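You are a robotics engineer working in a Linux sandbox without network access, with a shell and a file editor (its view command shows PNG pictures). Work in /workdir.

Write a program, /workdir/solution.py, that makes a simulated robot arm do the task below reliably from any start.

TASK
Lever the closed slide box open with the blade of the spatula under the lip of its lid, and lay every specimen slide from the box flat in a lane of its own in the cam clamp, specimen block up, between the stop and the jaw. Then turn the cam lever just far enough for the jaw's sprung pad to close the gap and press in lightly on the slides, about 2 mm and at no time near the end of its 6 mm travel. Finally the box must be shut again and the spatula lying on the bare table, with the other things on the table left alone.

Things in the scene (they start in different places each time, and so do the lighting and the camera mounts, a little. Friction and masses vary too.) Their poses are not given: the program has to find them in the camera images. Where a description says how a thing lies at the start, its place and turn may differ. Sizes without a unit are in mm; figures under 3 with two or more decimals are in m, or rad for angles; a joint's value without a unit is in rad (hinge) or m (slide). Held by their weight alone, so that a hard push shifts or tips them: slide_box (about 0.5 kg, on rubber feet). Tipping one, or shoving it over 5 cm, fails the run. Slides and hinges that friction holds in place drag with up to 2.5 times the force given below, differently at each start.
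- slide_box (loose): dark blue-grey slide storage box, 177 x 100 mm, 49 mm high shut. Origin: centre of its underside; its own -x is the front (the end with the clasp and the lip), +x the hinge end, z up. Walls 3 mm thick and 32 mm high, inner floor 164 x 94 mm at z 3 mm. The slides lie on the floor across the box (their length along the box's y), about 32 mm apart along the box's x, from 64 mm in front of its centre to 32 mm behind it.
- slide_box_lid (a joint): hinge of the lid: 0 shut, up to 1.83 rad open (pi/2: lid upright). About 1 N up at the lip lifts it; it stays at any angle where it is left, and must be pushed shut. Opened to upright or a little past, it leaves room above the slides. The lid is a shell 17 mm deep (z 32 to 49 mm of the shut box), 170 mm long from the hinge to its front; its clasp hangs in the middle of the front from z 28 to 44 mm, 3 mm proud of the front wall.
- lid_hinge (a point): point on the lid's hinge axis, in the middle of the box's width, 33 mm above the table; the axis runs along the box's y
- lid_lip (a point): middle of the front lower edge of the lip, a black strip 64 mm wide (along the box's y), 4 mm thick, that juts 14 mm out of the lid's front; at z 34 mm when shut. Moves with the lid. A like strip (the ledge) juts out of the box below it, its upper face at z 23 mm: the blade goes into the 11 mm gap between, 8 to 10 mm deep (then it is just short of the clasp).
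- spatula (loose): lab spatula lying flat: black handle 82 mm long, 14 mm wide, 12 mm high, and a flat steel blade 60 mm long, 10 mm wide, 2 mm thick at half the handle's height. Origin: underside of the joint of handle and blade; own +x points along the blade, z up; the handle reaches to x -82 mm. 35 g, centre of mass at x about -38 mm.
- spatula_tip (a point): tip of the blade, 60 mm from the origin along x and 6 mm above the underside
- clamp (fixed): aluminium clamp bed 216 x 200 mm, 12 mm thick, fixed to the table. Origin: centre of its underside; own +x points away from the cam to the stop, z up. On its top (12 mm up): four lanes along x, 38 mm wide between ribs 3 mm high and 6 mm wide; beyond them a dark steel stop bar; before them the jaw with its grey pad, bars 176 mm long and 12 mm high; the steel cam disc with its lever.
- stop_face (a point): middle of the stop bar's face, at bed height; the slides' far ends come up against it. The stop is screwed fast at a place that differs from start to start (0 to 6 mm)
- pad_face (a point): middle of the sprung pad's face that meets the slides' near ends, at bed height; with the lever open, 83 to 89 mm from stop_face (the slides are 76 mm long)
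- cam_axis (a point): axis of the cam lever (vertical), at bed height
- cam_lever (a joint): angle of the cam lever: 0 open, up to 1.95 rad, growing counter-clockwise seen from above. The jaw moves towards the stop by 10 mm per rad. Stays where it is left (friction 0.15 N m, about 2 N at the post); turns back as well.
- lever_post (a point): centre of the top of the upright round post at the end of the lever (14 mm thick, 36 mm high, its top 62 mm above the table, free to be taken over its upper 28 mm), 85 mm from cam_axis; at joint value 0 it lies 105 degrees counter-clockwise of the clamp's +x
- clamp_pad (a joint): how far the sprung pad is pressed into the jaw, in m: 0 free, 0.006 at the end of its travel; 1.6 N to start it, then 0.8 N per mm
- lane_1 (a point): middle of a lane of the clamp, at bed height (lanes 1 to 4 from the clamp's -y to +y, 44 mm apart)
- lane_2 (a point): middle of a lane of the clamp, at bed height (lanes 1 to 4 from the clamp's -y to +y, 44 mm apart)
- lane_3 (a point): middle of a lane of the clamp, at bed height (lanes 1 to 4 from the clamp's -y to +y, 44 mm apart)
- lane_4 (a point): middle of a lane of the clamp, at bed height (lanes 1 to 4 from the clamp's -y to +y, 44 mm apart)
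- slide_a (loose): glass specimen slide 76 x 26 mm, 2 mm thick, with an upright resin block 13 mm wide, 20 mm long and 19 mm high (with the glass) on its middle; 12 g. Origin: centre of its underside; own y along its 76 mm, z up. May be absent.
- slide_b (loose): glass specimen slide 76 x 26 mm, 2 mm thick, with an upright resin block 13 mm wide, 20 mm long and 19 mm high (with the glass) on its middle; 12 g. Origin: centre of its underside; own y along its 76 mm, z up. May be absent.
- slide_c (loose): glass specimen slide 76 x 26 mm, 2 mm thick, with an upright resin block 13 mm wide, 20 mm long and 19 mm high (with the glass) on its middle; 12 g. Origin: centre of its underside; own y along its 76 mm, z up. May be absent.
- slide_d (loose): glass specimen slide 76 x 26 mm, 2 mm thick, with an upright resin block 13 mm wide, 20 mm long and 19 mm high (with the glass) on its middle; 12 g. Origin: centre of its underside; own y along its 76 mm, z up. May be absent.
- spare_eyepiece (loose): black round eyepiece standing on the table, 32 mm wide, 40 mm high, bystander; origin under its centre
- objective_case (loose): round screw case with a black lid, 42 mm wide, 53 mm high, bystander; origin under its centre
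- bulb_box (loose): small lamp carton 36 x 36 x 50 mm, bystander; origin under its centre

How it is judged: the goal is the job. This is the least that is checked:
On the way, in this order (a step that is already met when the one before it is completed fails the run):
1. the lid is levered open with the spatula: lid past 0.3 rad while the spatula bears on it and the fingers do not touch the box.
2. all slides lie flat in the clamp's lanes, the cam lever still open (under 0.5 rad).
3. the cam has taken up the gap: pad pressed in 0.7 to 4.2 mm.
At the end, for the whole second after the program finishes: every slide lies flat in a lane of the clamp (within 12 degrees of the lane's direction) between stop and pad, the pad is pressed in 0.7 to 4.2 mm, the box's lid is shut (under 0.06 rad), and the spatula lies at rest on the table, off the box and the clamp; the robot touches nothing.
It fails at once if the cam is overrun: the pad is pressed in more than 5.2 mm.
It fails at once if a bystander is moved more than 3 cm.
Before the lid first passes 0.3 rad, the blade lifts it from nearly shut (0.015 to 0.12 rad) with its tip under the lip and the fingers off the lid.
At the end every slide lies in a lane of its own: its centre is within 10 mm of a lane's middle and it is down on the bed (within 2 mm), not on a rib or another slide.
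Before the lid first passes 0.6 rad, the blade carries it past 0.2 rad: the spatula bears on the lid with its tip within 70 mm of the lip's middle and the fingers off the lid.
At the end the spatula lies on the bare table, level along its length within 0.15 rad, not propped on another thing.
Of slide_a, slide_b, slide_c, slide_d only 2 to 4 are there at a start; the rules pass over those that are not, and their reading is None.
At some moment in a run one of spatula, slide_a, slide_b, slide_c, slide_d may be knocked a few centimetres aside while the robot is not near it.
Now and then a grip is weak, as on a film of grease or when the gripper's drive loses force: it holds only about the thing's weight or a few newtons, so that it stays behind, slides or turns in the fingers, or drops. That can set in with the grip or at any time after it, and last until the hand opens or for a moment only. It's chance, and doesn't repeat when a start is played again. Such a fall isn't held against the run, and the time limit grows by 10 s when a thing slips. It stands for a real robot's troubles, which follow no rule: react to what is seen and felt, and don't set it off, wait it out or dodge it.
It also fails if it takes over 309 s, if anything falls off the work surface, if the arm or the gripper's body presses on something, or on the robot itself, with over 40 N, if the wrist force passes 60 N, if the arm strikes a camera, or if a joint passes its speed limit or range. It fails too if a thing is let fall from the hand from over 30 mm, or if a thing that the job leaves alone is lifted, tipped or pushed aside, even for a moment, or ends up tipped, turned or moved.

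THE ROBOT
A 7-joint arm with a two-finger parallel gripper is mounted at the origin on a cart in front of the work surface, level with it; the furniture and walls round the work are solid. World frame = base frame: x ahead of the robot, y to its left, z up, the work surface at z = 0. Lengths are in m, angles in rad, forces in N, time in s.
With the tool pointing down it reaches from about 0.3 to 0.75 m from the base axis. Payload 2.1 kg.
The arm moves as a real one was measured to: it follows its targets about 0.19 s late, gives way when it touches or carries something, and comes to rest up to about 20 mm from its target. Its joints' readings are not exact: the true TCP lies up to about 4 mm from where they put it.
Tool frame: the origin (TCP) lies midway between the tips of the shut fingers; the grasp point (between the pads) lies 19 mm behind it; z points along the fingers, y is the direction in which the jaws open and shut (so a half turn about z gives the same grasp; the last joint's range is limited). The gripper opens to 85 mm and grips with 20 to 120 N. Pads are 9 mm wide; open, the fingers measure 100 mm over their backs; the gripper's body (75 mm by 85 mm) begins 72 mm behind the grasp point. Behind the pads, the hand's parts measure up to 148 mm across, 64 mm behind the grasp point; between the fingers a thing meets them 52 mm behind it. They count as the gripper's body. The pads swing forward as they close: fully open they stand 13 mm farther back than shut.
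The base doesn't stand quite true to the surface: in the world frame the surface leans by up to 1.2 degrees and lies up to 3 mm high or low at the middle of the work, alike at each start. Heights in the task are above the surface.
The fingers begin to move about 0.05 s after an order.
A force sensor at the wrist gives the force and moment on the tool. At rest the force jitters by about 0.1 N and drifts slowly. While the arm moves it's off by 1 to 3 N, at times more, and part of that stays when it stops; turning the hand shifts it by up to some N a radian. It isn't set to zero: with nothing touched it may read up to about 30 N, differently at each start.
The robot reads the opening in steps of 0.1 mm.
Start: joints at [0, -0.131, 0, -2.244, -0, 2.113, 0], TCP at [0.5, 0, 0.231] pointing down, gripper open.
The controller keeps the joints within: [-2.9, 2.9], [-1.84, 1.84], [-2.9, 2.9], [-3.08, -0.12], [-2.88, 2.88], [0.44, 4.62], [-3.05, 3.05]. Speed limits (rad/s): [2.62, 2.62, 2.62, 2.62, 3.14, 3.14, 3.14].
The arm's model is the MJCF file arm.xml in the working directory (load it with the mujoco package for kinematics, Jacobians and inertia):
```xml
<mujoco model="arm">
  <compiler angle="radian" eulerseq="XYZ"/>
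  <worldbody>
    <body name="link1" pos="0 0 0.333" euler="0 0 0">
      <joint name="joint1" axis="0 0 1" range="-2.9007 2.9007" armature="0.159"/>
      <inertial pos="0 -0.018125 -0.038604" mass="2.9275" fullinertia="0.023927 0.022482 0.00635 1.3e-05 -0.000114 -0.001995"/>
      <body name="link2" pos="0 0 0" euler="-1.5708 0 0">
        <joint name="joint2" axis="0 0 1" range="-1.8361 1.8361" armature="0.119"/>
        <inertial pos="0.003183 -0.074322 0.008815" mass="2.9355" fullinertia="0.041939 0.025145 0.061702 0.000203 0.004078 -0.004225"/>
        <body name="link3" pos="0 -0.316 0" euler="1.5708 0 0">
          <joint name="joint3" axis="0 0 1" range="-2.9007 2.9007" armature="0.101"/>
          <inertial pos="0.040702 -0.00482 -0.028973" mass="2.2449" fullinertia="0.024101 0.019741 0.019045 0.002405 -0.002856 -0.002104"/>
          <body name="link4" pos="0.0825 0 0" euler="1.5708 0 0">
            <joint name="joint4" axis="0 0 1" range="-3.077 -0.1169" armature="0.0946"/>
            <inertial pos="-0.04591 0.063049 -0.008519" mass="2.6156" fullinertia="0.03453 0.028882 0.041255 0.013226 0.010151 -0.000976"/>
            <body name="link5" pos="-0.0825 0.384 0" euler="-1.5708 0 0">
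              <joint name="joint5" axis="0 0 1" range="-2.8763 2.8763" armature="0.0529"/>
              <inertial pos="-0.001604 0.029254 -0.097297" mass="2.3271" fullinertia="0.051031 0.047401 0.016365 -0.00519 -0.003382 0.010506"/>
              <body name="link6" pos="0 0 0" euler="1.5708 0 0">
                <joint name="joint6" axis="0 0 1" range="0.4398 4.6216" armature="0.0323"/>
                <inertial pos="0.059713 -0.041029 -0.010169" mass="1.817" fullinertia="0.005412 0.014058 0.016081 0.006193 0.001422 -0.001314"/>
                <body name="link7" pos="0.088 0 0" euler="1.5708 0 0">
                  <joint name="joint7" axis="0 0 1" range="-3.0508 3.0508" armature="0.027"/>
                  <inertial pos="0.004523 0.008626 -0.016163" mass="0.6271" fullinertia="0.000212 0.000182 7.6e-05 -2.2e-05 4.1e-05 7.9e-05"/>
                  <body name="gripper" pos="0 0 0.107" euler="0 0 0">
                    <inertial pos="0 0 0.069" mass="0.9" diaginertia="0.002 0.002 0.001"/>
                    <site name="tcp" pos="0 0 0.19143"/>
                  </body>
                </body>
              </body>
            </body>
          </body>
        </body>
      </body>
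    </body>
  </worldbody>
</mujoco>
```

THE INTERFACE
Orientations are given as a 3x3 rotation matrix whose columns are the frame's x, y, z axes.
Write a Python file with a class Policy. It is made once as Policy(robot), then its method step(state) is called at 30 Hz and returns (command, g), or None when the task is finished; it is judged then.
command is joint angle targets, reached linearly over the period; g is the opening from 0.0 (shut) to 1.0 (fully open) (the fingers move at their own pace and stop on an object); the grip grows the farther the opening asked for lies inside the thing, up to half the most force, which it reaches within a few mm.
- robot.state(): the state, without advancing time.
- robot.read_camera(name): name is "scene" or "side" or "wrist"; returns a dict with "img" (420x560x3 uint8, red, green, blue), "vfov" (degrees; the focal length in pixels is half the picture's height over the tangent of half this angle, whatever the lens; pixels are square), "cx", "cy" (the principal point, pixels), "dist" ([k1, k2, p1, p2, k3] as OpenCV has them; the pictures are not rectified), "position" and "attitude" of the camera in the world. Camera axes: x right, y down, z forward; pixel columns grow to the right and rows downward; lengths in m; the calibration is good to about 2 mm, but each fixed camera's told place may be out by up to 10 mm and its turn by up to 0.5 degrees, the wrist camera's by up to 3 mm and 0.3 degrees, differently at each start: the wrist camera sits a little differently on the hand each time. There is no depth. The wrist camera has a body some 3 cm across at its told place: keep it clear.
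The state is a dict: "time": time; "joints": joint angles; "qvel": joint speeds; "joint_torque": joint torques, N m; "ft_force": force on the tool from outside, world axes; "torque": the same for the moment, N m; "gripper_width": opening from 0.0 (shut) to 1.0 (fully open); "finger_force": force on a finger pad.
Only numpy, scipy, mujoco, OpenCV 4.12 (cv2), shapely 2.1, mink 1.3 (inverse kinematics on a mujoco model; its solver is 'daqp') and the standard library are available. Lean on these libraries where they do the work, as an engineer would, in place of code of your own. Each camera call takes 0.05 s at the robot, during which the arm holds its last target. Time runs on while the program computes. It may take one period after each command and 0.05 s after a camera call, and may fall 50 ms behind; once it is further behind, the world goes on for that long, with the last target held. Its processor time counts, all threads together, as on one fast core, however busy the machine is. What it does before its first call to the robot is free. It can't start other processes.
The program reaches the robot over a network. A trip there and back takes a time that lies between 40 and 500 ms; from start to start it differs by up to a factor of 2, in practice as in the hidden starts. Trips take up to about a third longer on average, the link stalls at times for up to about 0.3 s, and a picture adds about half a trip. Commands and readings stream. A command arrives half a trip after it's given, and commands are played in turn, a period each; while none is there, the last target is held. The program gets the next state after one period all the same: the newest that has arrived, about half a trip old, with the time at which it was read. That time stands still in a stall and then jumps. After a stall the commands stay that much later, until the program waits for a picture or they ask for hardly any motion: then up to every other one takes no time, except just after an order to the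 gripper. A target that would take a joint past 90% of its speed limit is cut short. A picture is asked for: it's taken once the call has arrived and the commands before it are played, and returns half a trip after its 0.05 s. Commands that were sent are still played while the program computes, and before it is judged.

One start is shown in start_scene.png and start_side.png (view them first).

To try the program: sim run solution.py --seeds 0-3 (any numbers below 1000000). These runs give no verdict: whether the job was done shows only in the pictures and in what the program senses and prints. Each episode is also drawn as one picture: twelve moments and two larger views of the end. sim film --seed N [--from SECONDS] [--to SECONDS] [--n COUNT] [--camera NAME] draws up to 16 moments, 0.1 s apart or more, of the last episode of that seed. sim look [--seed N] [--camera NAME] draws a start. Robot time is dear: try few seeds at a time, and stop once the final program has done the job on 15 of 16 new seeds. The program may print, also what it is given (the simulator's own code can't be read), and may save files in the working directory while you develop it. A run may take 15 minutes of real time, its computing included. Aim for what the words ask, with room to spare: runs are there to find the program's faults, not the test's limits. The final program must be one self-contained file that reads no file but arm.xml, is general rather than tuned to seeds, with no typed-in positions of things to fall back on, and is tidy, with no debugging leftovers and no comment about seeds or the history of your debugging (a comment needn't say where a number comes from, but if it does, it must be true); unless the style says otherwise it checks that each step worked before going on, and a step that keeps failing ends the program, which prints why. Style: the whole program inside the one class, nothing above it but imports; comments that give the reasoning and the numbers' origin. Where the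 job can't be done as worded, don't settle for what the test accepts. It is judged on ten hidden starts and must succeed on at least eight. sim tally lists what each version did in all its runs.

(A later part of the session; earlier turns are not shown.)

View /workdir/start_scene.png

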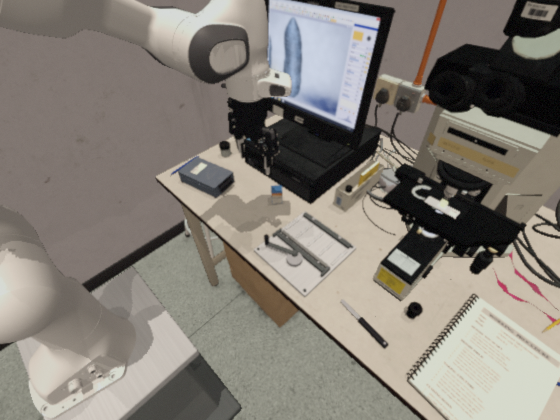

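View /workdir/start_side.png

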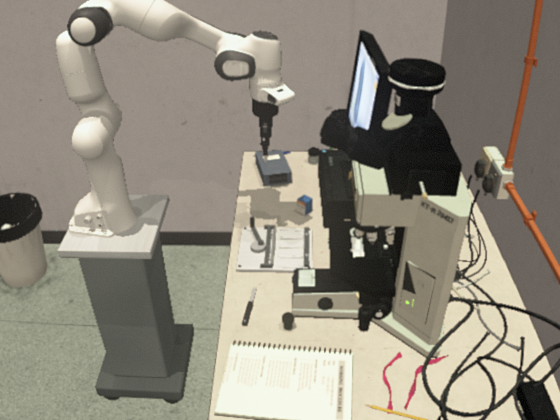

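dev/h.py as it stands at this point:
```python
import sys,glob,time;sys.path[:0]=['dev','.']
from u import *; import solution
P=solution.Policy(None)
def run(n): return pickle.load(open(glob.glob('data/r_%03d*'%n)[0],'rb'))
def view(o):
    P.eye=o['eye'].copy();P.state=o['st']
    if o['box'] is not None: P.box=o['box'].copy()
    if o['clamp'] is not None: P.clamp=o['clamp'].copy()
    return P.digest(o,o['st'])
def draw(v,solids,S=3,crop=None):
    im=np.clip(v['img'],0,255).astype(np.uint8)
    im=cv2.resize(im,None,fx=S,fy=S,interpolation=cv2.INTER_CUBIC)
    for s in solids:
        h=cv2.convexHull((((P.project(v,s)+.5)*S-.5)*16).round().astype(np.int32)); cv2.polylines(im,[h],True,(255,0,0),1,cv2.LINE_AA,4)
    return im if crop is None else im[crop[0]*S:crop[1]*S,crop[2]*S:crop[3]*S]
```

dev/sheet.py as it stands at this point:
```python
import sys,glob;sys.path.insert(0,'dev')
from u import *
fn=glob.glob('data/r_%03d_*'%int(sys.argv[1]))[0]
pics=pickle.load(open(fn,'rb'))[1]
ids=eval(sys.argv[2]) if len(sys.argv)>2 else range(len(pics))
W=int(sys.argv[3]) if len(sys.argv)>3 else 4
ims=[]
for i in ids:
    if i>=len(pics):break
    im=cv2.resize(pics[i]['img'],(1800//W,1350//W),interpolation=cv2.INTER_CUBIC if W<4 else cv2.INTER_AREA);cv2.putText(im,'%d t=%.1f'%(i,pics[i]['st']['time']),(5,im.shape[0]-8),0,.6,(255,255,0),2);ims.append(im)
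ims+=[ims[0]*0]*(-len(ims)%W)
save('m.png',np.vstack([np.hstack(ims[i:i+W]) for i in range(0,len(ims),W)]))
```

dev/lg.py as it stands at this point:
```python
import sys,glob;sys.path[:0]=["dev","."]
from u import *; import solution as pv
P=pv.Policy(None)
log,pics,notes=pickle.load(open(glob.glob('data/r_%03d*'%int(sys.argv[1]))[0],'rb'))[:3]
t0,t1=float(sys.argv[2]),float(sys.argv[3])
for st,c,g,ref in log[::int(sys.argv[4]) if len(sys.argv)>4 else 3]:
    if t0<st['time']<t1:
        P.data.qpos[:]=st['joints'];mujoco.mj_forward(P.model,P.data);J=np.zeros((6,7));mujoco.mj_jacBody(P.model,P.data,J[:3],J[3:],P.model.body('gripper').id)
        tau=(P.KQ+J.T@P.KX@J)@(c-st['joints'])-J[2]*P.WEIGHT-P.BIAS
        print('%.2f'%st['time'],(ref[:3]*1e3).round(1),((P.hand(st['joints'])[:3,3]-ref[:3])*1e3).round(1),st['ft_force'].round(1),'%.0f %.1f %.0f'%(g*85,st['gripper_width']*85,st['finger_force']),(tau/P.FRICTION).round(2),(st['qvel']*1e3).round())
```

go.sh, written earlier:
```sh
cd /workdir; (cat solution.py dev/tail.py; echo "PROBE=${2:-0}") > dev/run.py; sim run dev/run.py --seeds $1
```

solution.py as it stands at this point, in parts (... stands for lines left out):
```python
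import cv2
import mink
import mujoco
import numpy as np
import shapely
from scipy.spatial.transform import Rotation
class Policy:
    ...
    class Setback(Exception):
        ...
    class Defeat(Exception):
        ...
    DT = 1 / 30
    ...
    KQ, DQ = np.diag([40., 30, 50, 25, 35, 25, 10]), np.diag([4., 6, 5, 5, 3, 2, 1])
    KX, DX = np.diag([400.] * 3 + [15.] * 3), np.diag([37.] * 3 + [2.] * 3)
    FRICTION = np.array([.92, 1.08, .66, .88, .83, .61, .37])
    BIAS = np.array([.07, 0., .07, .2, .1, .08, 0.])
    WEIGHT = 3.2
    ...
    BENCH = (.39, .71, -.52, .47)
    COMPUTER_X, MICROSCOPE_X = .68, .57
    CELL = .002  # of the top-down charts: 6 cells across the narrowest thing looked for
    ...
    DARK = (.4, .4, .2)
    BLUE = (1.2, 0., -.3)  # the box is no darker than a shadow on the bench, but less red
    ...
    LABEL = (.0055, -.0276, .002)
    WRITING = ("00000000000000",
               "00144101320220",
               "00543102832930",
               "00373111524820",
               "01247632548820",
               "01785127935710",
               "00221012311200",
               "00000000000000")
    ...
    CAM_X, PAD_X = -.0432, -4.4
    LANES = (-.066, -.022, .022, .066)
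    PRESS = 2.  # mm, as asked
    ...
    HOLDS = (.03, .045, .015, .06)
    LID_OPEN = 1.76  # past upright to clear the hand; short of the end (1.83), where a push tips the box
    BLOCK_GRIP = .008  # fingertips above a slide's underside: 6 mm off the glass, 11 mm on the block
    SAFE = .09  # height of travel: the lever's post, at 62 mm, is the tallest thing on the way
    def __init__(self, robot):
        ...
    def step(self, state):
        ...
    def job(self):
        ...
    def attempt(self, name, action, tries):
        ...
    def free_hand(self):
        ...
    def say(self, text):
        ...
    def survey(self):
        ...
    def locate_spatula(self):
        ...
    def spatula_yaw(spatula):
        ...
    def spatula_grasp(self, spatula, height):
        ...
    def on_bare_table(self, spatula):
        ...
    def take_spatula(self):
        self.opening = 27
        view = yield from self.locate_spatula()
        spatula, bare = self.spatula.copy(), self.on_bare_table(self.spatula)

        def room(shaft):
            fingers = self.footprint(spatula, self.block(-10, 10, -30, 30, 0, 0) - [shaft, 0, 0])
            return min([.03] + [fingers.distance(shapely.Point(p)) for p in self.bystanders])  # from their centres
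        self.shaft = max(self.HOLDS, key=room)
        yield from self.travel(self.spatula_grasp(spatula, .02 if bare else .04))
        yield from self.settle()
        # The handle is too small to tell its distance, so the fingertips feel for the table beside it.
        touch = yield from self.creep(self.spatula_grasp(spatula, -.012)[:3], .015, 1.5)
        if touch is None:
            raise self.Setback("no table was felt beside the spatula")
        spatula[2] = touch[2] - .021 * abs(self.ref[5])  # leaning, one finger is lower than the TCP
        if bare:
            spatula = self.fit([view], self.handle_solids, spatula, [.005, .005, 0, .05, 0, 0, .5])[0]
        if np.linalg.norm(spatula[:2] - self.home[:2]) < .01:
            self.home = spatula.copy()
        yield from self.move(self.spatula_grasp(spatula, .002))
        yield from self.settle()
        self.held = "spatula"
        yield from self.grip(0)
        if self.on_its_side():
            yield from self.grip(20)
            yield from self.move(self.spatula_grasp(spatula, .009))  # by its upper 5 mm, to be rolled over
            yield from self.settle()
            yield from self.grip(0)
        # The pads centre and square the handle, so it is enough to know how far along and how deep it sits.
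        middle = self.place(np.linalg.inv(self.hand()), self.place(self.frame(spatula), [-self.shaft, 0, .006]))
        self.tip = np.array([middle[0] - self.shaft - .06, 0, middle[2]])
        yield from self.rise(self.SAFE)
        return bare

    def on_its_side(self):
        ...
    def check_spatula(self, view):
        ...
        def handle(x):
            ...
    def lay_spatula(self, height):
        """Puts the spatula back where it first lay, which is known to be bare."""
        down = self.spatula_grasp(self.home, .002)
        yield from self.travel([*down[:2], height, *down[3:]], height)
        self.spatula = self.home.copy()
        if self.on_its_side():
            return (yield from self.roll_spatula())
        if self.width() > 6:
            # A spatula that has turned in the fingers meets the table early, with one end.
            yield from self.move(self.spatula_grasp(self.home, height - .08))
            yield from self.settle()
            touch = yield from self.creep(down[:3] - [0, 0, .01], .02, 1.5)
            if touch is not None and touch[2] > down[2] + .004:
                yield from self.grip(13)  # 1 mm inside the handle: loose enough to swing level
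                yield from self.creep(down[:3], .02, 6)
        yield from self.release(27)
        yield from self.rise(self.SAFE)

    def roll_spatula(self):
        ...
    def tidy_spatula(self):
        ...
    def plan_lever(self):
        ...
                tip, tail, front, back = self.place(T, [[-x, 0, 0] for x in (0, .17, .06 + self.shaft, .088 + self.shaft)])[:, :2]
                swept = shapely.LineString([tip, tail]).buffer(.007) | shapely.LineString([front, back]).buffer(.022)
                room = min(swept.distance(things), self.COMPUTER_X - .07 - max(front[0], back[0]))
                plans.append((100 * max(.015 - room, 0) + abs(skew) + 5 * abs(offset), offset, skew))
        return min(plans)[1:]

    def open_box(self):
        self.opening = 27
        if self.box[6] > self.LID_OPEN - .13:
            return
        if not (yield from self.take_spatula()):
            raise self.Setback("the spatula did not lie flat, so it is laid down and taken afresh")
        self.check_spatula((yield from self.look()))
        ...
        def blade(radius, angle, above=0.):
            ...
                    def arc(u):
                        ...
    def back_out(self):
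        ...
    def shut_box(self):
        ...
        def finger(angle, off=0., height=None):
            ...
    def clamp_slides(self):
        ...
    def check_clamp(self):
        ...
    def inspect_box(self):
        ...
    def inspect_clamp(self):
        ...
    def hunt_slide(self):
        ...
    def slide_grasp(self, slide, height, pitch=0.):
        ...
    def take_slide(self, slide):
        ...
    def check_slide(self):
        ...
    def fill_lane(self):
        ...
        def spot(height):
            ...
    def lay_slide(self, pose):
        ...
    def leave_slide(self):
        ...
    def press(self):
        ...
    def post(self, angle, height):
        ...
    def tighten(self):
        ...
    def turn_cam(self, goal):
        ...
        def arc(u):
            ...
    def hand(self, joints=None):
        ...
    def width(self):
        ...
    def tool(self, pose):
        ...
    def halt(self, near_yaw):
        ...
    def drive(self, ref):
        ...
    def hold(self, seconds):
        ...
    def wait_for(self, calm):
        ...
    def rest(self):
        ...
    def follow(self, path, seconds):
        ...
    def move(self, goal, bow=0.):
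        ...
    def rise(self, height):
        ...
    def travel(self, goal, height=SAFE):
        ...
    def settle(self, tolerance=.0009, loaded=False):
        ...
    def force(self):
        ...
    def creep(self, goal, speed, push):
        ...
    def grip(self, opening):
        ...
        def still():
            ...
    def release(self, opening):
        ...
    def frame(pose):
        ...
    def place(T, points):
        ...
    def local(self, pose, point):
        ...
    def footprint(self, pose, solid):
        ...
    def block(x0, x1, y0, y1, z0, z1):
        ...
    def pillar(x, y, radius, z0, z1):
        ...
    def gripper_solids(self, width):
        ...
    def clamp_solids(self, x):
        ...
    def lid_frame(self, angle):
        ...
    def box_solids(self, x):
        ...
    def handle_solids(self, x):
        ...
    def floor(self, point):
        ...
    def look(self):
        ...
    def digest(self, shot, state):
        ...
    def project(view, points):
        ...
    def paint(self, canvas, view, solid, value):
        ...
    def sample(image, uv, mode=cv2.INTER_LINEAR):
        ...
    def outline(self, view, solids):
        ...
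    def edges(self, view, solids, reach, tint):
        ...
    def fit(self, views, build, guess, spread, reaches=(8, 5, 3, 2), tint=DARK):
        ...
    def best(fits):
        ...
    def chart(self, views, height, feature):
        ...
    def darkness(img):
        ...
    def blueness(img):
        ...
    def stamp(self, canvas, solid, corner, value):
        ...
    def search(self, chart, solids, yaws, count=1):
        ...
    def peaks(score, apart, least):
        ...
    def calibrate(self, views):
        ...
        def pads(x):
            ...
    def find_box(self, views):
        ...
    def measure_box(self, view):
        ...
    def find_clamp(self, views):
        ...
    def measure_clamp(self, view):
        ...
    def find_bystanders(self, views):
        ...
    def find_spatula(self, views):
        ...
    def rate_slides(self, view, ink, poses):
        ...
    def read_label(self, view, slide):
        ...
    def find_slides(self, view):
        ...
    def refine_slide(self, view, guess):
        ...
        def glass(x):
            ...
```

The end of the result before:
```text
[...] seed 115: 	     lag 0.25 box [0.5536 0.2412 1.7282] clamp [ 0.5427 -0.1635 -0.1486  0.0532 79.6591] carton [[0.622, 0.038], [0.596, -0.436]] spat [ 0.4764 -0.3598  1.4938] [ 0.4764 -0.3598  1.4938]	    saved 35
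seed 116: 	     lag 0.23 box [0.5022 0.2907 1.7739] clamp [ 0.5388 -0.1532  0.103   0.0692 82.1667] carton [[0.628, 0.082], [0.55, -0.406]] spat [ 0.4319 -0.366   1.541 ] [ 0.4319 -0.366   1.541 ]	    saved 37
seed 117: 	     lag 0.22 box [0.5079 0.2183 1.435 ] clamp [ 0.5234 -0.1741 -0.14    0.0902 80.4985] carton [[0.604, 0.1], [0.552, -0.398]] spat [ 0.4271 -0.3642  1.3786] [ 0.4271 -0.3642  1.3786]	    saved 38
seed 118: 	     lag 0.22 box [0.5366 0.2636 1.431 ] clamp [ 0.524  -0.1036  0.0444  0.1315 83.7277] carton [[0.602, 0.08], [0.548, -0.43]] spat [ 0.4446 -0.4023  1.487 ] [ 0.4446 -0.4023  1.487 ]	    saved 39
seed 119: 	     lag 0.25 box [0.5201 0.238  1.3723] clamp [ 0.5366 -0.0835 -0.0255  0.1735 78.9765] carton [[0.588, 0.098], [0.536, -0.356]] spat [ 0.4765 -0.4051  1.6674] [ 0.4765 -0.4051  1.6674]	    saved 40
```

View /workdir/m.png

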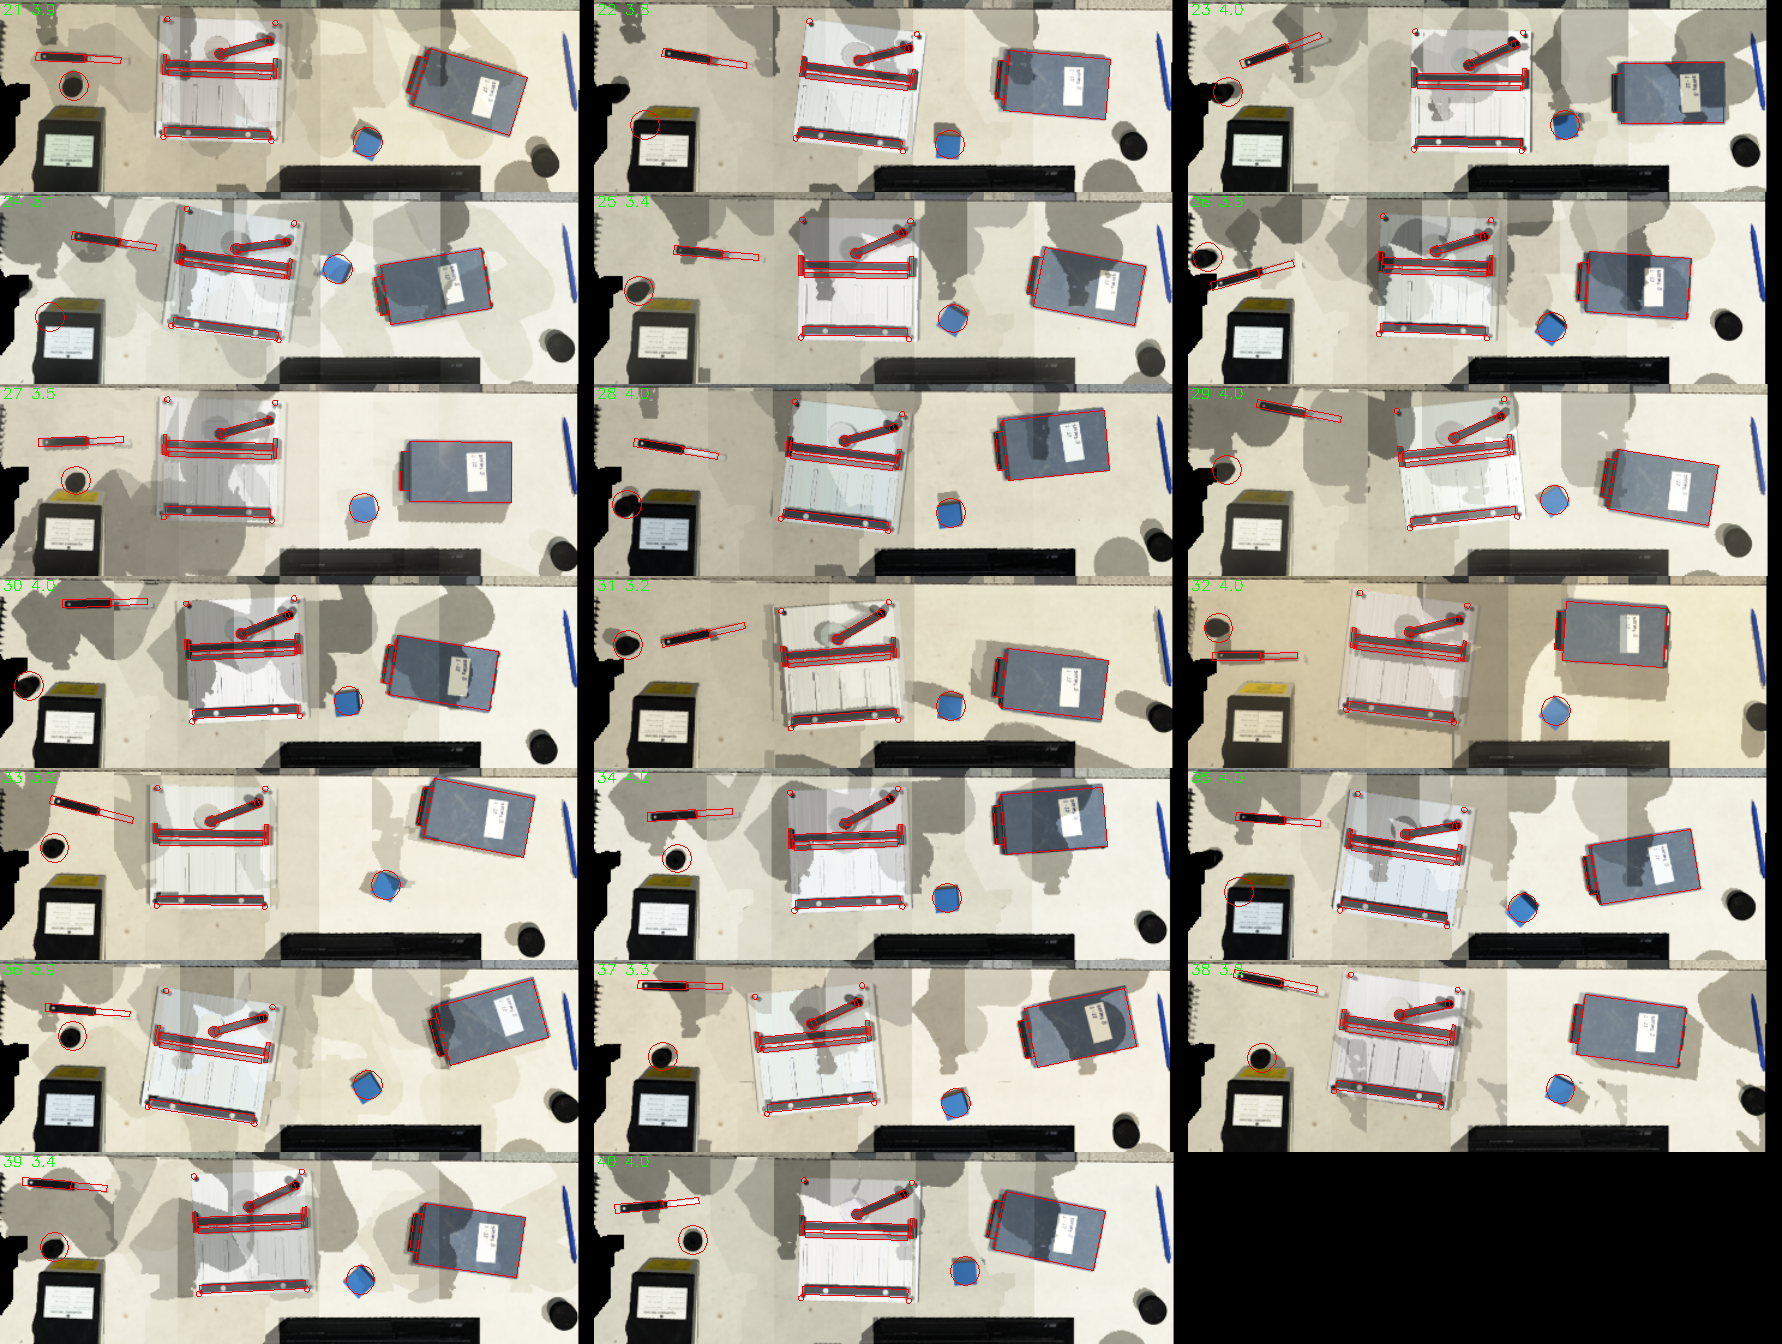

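```bash
cd /workdir && sed -i 's/self.opening = 27/self.opening = 24/; s/self.release(27)/self.release(24)/' solution.py && grep -n "27" solution.py | head; sh dev/go.sh 103,105,111,114 "" a > a.txt 2>&1; cat a.txt | grep -v "laid in\|#.* box"; sim tally | tail -2
```

```text
51:    LABEL = (.0055, -.0276, .002)
57:               "01785127935710",
819:        solids += [self.place(lever, s) for s in (C(85, 0, 6.9, 26, 62), B(0, 85, -6, 6, 27, 30), C(0, 0, 9, 27, 34))]
1136:        writing = cv2.resize(-np.float32([[*map(int, row)] for row in self.WRITING]), (27, 15), interpolation=cv2.INTER_CUBIC)
1187:        starts = [np.r_[self.place(self.frame(guess), [-.027 * turn, 0, 0]), guess[3] + turn, 0, 0] for turn in (-.12, 0, .12)]
seed 103: ran (162.62 s, 6.63 s of it while the program computed)
  peaks (forces smoothed over 0.04 s; joint_speed as a share of its limit): {'wrist_N': 9.02, 'joint_speed': 0.66}
  printed:
       18.5 #4 touch 1.5 14.2 [-0.9  1.8]
       29.1 #6 touch 1.2 10.0 [0.2 1.1]
      44.4 s  lid open at 1.73 rad
       138.4 #26 lever 1.491 stop 85.37 direct 2.01 geom 1.84
       138.4 #26 lanes {2: (-1.1, 1.1), 0: (-0.9, 1.3), 1: (-1.2, 1.0)} astray []
     138.4 s  3 slides clamped, pad pressed in 1.9 mm
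       150.7 #27 touch 5 16.6 [-0.9  0.9]
     153.0 s  lid shut at 0.014 rad
       161.0 #30 lever 1.491 stop 85.35 direct 1.99 geom 1.86
       161.0 #30 lanes {2: (-1.1, 1.0), 0: (-1.0, 1.1), 1: (-1.1, 0.9)} astray []
     161.0 s  done
    lids [-0.001, 0.181, 0.42, 0.999, 1.735, 1.743, 0.014] count 3 lag 0.23 box [0.5464 0.2095 1.7377] clamp [ 0.5276 -0.1287 -0.1299  1.4908 85.3463] carton [[0.518, 0.042], [0.598, -0.438]] spat [ 0.4738 -0.3182  1.4292] [ 0.4708 -0.3175  1.434 ]
    saved 42
seed 105: ran (197.25 s, 7.73 s of it while the program computed)
  peaks (forces smoothed over 0.04 s; joint_speed as a share of its limit): {'wrist_N': 8.22, 'joint_speed': 0.66}
  printed:
       19.0 #4 touch 1.5 16.1 [-0.9  1.1]
       29.9 #6 touch 1.2 5.9 [-0.1  1.4]
       34.6 #6 touch 3 -0.8 [-0.6 -7.5]
      35.1 s  opening the box: the blade struck the box
       56.2 #7 touch 1.5 16.1 [-0.5  0.4]
       67.3 #9 touch 1.2 5.9 [0.5 1.2]
      81.6 s  lid open at 1.75 rad
       173.7 #29 lever 1.130 stop 81.61 direct 2.11 geom 1.99
       173.7 #29 lanes {1: (-1.1, 1.2), 0: (-1.1, 1.3), 2: (-1.1, 0.1)} astray []
     173.7 s  3 slides clamped, pad pressed in 2.0 mm
       186.0 #30 touch 5 16.4 [ 0.4 -0.2]
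     188.3 s  lid shut at 0.016 rad
       195.7 #33 lever 1.129 stop 81.54 direct 2.03 geom 2.04
       195.7 #33 lanes {1: (-1.1, 1.1), 0: (-1.1, 1.9), 2: (-1.1, -0.0)} astray []
     195.7 s  done
    lids [0.003, 0.002, 0.171, 0.417, 0.999, 1.748, 1.763, 0.016] count 3 lag 0.21 box [0.5458 0.2359 1.5168] clamp [ 0.533  -0.1064 -0.0323  1.1289 81.5449] carton [[0.614, 0.086], [0.498, -0.488]] spat [ 0.521  -0.4013  1.8596] [ 0.5168 -0.4016  1.8842]
    saved 43
seed 111: ran (226.3 s, 7.58 s of it while the program computed)
  peaks (forces smoothed over 0.04 s; joint_speed as a share of its limit): {'wrist_N': 9.68, 'joint_speed': 0.66}
  printed:
       18.3 #4 touch 1.5 15.6 [-1.1  1.3]
       29.3 #6 touch 1.2 5.7 [ 1.5 -1. ]
      45.1 s  lid open at 1.75 rad
       142.3 #26 lever 1.401 stop 84.37 direct 2.37 geom 1.94
       142.3 #26 lanes {0: (-1.6, 0.6), 1: (-1.4, 0.1), 2: (-1.3, 1.4)} astray []
     142.3 s  3 slides clamped, pad pressed in 2.2 mm
       154.9 #27 touch 5 14.6 [0.  0.8]
     157.3 s  lid shut at -0.003 rad
       172.9 #30 touch 1.5 15.2 [-0.8  0.1]
     175.8 s  checking the spatula: the spatula was not on the bare table, so it is laid down afresh
       202.6 #32 touch 1.5 15.2 [-1.4  1. ]
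     205.1 s  checking the spatula: the spatula was not on the bare table, so it is laid down afresh
       224.4 #34 lever 1.400 stop 84.30 direct 2.31 geom 2.00
       224.4 #34 lanes {1: (-1.3, 0.2), 0: (-1.7, 0.6), 2: (-1.2, -5.4)} astray []
     224.4 s  done
    lids [-0.01, 0.163, 0.407, 0.996, 1.749, 1.767, -0.003] count 3 lag 0.26 box [0.487  0.1923 1.5118] clamp [ 0.5273 -0.1539 -0.1133  1.4005 84.3041] carton [[0.614, 0.092], [0.476, -0.47]] spat [ 0.5235 -0.3974  1.5731] [ 0.5198 -0.3995  1.5836]
    saved 44
seed 114: ran (143.72 s, 4.6 s of it while the program computed)
  peaks (forces smoothed over 0.04 s; joint_speed as a share of its limit): {'wrist_N': 5.87, 'joint_speed': 0.66}
  printed:
       17.9 #4 touch 1.5 15.1 [-0.7  0.9]
      24.1 s  opening the box: the box is not where it was
       43.9 #7 touch 1.5 15.0 [-0.5  0.7]
      50.2 s  opening the box: the box is not where it was
       70.5 #10 touch 1.5 15.0 [-0.3  0.5]
      77.9 s  opening the box: the box is not where it was
       88.8 #12 touch 1.5 16.0 [-0.5  0.7]
       97.9 #13 touch 1.5 15.0 [-0.   0.8]
     104.8 s  opening the box: the box is not where it was
       123.9 #16 touch 1.5 15.0 [-0.4  0.5]
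     130.0 s  opening the box: the box is not where it was
     142.3 s  giving up: opening the box failed 5 times, last because the box is not where it was
    lids None count 0 lag 0.21 box [0.4933 0.2984 1.8432] clamp [ 0.5512 -0.1706 -0.155   0.1613 84.6793] carton [[0.598, 0.092], [0.516, -0.4]] spat [ 0.4713 -0.3594  1.4666] [ 0.4713 -0.3594  1.4666]
    saved 41
seed 103 drawn, picture: /workdir/pics/film_48_103.png
seed 105 drawn, picture: /workdir/pics/film_48_105.png
seed 111 drawn, picture: /workdir/pics/film_48_111.png
seed 114 drawn, picture: /workdir/pics/film_48_114.png
4 run
version 17, dev/runa.py: 4 runs, on seeds 103,105,111,114; peak wrist force 10 N, highest fall 1 mm, largest shift of a thing to be left alone 0 mm
The program as it stands hasn't run.
```

```bash
cd /workdir && cat > dev/t16.py <<'E'
from h import *
ims=[]
for n,i in eval(sys.argv[1]):
    o=run(n)[1][i];v=view(o)
    guesses = [np.r_[P.box[:6], angle] for angle in np.arange(0, 1.85, .09)]
    fits = [P.fit([v], P.box_solids, g, [.002, .002, 0, .01, 0, 0, .05], (10, 6, 3, 2), P.BLUE) for g in guesses]
    box, good, seen = P.best(f for f in fits if f[0][6] > -.04)
    print(n,i,P.box.round(4),box.round(4),good,seen,'| first',fits[0][0].round(4),fits[0][1:])
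    ims.append(draw(v,P.box_solids(fits[0][0]),3,(0,130,130,430)))
ims+=[ims[0]*0]*(-len(ims)%2)
save('m2.png',np.vstack([np.hstack(ims[i:i+2]) for i in range(0,len(ims),2)]))
E
python dev/t16.py '(41,6),(43,6),(43,9),(44,6),(42,6),(20,10)'; python dev/sheet.py 44 '[11,29,30,31,32,33,34]' 4; python dev/lg.py 43 28 35.2 5 | cut -c1-90
```

View /workdir/m2.png

View /workdir/m.png

```text
41 6 [ 0.4933  0.2984 -0.0003  1.8432  0.      0.      0.    ] [ 0.4933  0.2984 -0.0003  1.8432  0.      0.      0.    ] [0 0 0 0] [0 0 0 0] | first [ 0.4933  0.2984 -0.0003  1.8432  0.      0.      0.    ] (array([0, 0, 0, 0]), array([0, 0, 0, 0]))
43 6 [ 0.5445  0.2294 -0.0011  1.503   0.      0.      0.    ] [ 0.5433  0.232  -0.0011  1.5167  0.      0.      0.003 ] [16. 18. 24. 38.] [20 20 24 38] | first [ 0.5432  0.232  -0.0011  1.5169  0.      0.      0.0023] (array([15., 18., 23., 38.]), array([20, 22, 23, 38]))
43 9 [ 0.5433  0.232  -0.0011  1.5167  0.      0.      0.003 ] [ 0.5435  0.2363 -0.0011  1.5178  0.      0.      0.0018] [14. 17. 24. 39.] [18 17 24 39] | first [ 0.5435  0.2363 -0.0011  1.5178  0.      0.      0.0018] (array([14., 17., 24., 39.]), array([18, 17, 24, 39]))
44 6 [0.4867 0.1909 0.0001 1.502  0.     0.     0.    ] [ 0.4848  0.193   0.0001  1.5111  0.      0.     -0.0098] [17. 29. 25. 45.] [21 48 25 45] | first [ 0.4848  0.193   0.0001  1.5111  0.      0.     -0.0098] (array([17., 29., 25., 45.]), array([21, 48, 25, 45]))
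42 6 [ 0.5468  0.2061 -0.0008  1.7318  0.      0.      0.    ] [ 0.5463  0.2091 -0.0008  1.7374  0.      0.     -0.0006] [15. 15. 24. 38.] [21 23 24 40] | first [ 0.5463  0.2091 -0.0008  1.7374  0.      0.     -0.0006] (array([15., 15., 24., 38.]), array([21, 23, 24, 40]))
20 10 [ 0.522   0.2908 -0.0003  1.7716  0.      0.      0.0002] [ 0.522   0.2908 -0.0003  1.7716  0.      0.      0.    ] [0 0 0 0] [0 0 0 0] | first [ 0.522   0.2908 -0.0003  1.7716  0.      0.      0.    ] (array([0, 0, 0, 0]), array([0, 0, 0, 0]))
28.02 [533.4  50.4  49.2] [-0.8  0.7  1. ] [6.  0.1 6.4] 0 10.1 58 [ 0.86  1.53 -0.3  -1.1
28.18 [533.4  50.4  47.8] [-0.8  0.8  1.2] [ 5.9 -0.1  6.6] 0 10.1 58 [ 0.83  1.59 -0.33 -
28.36 [533.4  50.4  46.5] [-0.6  0.9  1.4] [6.2 0.  6.8] 0 10.1 58 [ 0.81  1.65 -0.35 -1.2
28.52 [533.4  50.4  45.2] [-0.5  0.9  1.9] [ 6.3 -0.1  7. ] 0 10.1 58 [ 0.78  1.77 -0.37 -
28.69 [533.4  50.4  43.8] [-0.4  1.   2.2] [ 5.9 -0.4  7.2] 0 10.1 58 [ 0.76  1.86 -0.39 -
28.86 [533.4  50.4  42.5] [-0.2  1.1  2.5] [ 6.2 -0.3  7.1] 0 10.1 58 [ 0.74  1.95 -0.42 -
29.02 [533.4  50.4  41.7] [-0.1  1.2  2.4] [ 6.2 -0.2  7.2] 0 10.1 58 [ 0.72  1.75 -0.45 -
29.19 [533.4  50.4  41.7] [0.  1.3 1.5] [ 5.7 -0.3  7.5] 0 10.1 58 [ 0.7   1.54 -0.47 -1.2
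29.36 [533.4  50.4  41.7] [0.1 1.3 1.5] [ 6.  -0.3  7.7] 0 10.1 58 [ 0.71  1.53 -0.47 -1.2
29.52 [533.4  50.4  42.3] [0.1 1.3 0.9] [ 5.9 -0.4  7.6] 0 10.1 58 [ 0.72 -1.17 -0.45 -0.9
29.69 [533.4  50.4  43.2] [0.  1.3 0.1] [ 6.1 -0.3  7.3] 0 10.1 58 [ 0.71 -0.67 -0.47 -1.1
29.86 [533.4  50.4  43.2] [-0.1  1.4  1.3] [ 6.4 -0.   7.4] 0 10.1 58 [ 0.75 -0.61 -0.42 -
30.02 [533.4  50.4  46.5] [-0.1  1.4 -2. ] [ 6.3 -0.1  7.2] 0 10.1 58 [ 0.81 -3.95 -0.37  
30.19 [533.4  50.4  51.6] [-0.   1.4 -6. ] [6.1 0.1 6.3] 0 10.1 58 [ 0.72 -1.1  -0.5   1.4
30.34 [533.1  45.2  51.6] [ 0.4  6.2 -0.5] [ 6.  -0.1  6.7] 0 10.1 58 [-5.57 -1.34 -5.   -
30.52 [532.5  33.9  51.6] [ 0.7 15.2 -0.2] [5.9 0.8 6.4] 0 10.1 58 [-5.15 -1.13 -4.15 -1.7
30.69 [532.5  32.4  51.1] [-0.1  4.2 -0.3] [ 6.3 -0.5  6.5] 0 10.1 58 [-2.34  2.41 -1.45 -
30.85 [532.5  32.4  41.9] [-0.5 -0.4  8.8] [ 6.1 -0.1  6.1] 0 10.1 58 [-0.97  5.34  0.02 -
31.02 [532.5  32.4  34.7] [-0.9 -0.6 10.4] [6.  0.  6.6] 0 10.1 58 [-0.84  2.28  0.17 -1.7
31.19 [532.5  32.4  34.6] [-0.9 -0.7  0.9] [5.9 0.  5.4] 0 10.1 58 [-0.78  1.31  0.17 -0.9
31.36 [532.5  32.4  34.6] [-0.6 -0.7 -0.3] [ 6.2 -0.1  6.5] 0 10.1 58 [-0.77  1.03  0.18 -
31.52 [532.5  32.4  34.6] [-0.7 -0.7 -0.7] [6.3 0.  6.5] 0 10.1 58 [ 1.31 -0.16 -0.83  1.3
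31.69 [532.5  32.4  34.6] [-0.7 -0.7 -0.9] [ 6.3 -0.1  6.6] 0 10.1 58 [ 1.31 -0.22 -0.83  
31.85 [532.5  32.4  34.6] [-0.5 -0.3 -0.5] [6.3 0.  6.5] 0 10.1 58 [ 1.13 -0.14 -0.91  1.2
32.02 [532.5  32.4  34.6] [-0.1  0.3 -0.1] [6.1 0.1 6.5] 0 10.1 58 [ 0.88 -0.05 -1.16  1.0
32.19 [532.5  32.4  34.6] [-0.1  0.3 -0.1] [6.3 0.4 6.4] 0 10.1 58 [ 0.88 -0.04 -1.13  1.0
32.36 [532.5  32.6  34.6] [-0.1 -0.2 -0.1] [6.1 0.2 6.5] 0 10.1 58 [ 1.76  1.09 -0.09  1.1
32.52 [532.6  35.8  34.6] [-0.2 -3.3 -0. ] [6.2 0.2 6.5] 0 10.1 58 [ 2.34  1.09  0.42  1.2
32.69 [532.8  39.1  34.6] [-0.2 -4.3 -0.3] [6.1 0.1 6. ] 0 10.1 58 [ 2.72  1.04  0.83  1.3
32.86 [533.   42.4  34.6] [-0.1 -4.4 -0.7] [ 6.3 -0.1  6.2] 0 10.1 58 [ 2.77  0.94  0.87  
33.02 [533.2  45.7  34.6] [-0.1 -4.6 -0.8] [6.1 0.2 6.3] 0 10.1 58 [ 2.84  0.92  0.95  1.4
33.17 [533.4  49.1  34.6] [-0.3 -5.4 -0.7] [ 6.4 -1.5  6.4] 0 10.1 58 [ 3.02  0.93  1.25  
33.36 [533.5  52.4  34.6] [-0.6 -8.6 -0.5] [ 6.1 -2.2  6.7] 0 10.1 58 [ 3.88  0.95  2.46  
33.52 [533.6  53.4  34.6] [-0.6 -8.6 -0.4] [ 6.2 -2.5  6.7] 0 10.1 58 [ 3.37  0.92  2.17  
33.68 [533.6  53.4  34.6] [-0.4 -6.1 -0.3] [ 6.5 -1.8  6.5] 0 10.1 58 [ 2.58  0.93  1.36  
33.85 [533.6  53.4  34.6] [-0.4 -5.4 -0.3] [ 6.4 -2.5  6.3] 0 10.1 58 [ 2.35  0.93  1.12  
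34.02 [533.6  53.3  34.6] [-0.4 -5.2 -0.3] [ 6.3 -2.2  6.3] 0 10.1 58 [ 0.02  0.92  0.82  
34.19 [533.4  49.1  34.6] [-0.2 -1.  -0.3] [ 6.3 -2.3  6.4] 0 10.1 58 [-1.35 -1.2  -0.55 -
34.36 [533.3  48.   34.6] [ 0.1 -1.4 -0.5] [6.7 0.  6.3] 0 10.1 58 [-0.93 -1.17 -0.17 -0.9
34.52 [533.3  48.   34.6] [-0.3 -2.1 -0.8] [ 6.5 -0.2  6.3] 0 10.1 58 [-0.72 -1.21  0.02 -
34.69 [533.   43.   35.1] [-0.1  2.9 -1.3] [6.6 0.  6.4] 0 10.1 58 [-5.25 -1.89 -4.92 -1.1
34.86 [532.2  27.8  36.6] [ 0.6 15.9 -2.5] [6.5 0.5 5.9] 0 10.1 58 [-7.53 -1.94 -7.   -1.4
35.02 [531.8  20.3  37.4] [ 0.4 10.6 -2. ] [ 5.9 -0.3  6.3] 0 10.1 58 [-3.38 -1.38 -2.55 -
35.19 [531.8  20.2  39. ] [-0.2 -0.2 -2.6] [ 6.4 -0.6  6.4] 0 10.1 58 [ 0.81 -3.69 -0.54
```

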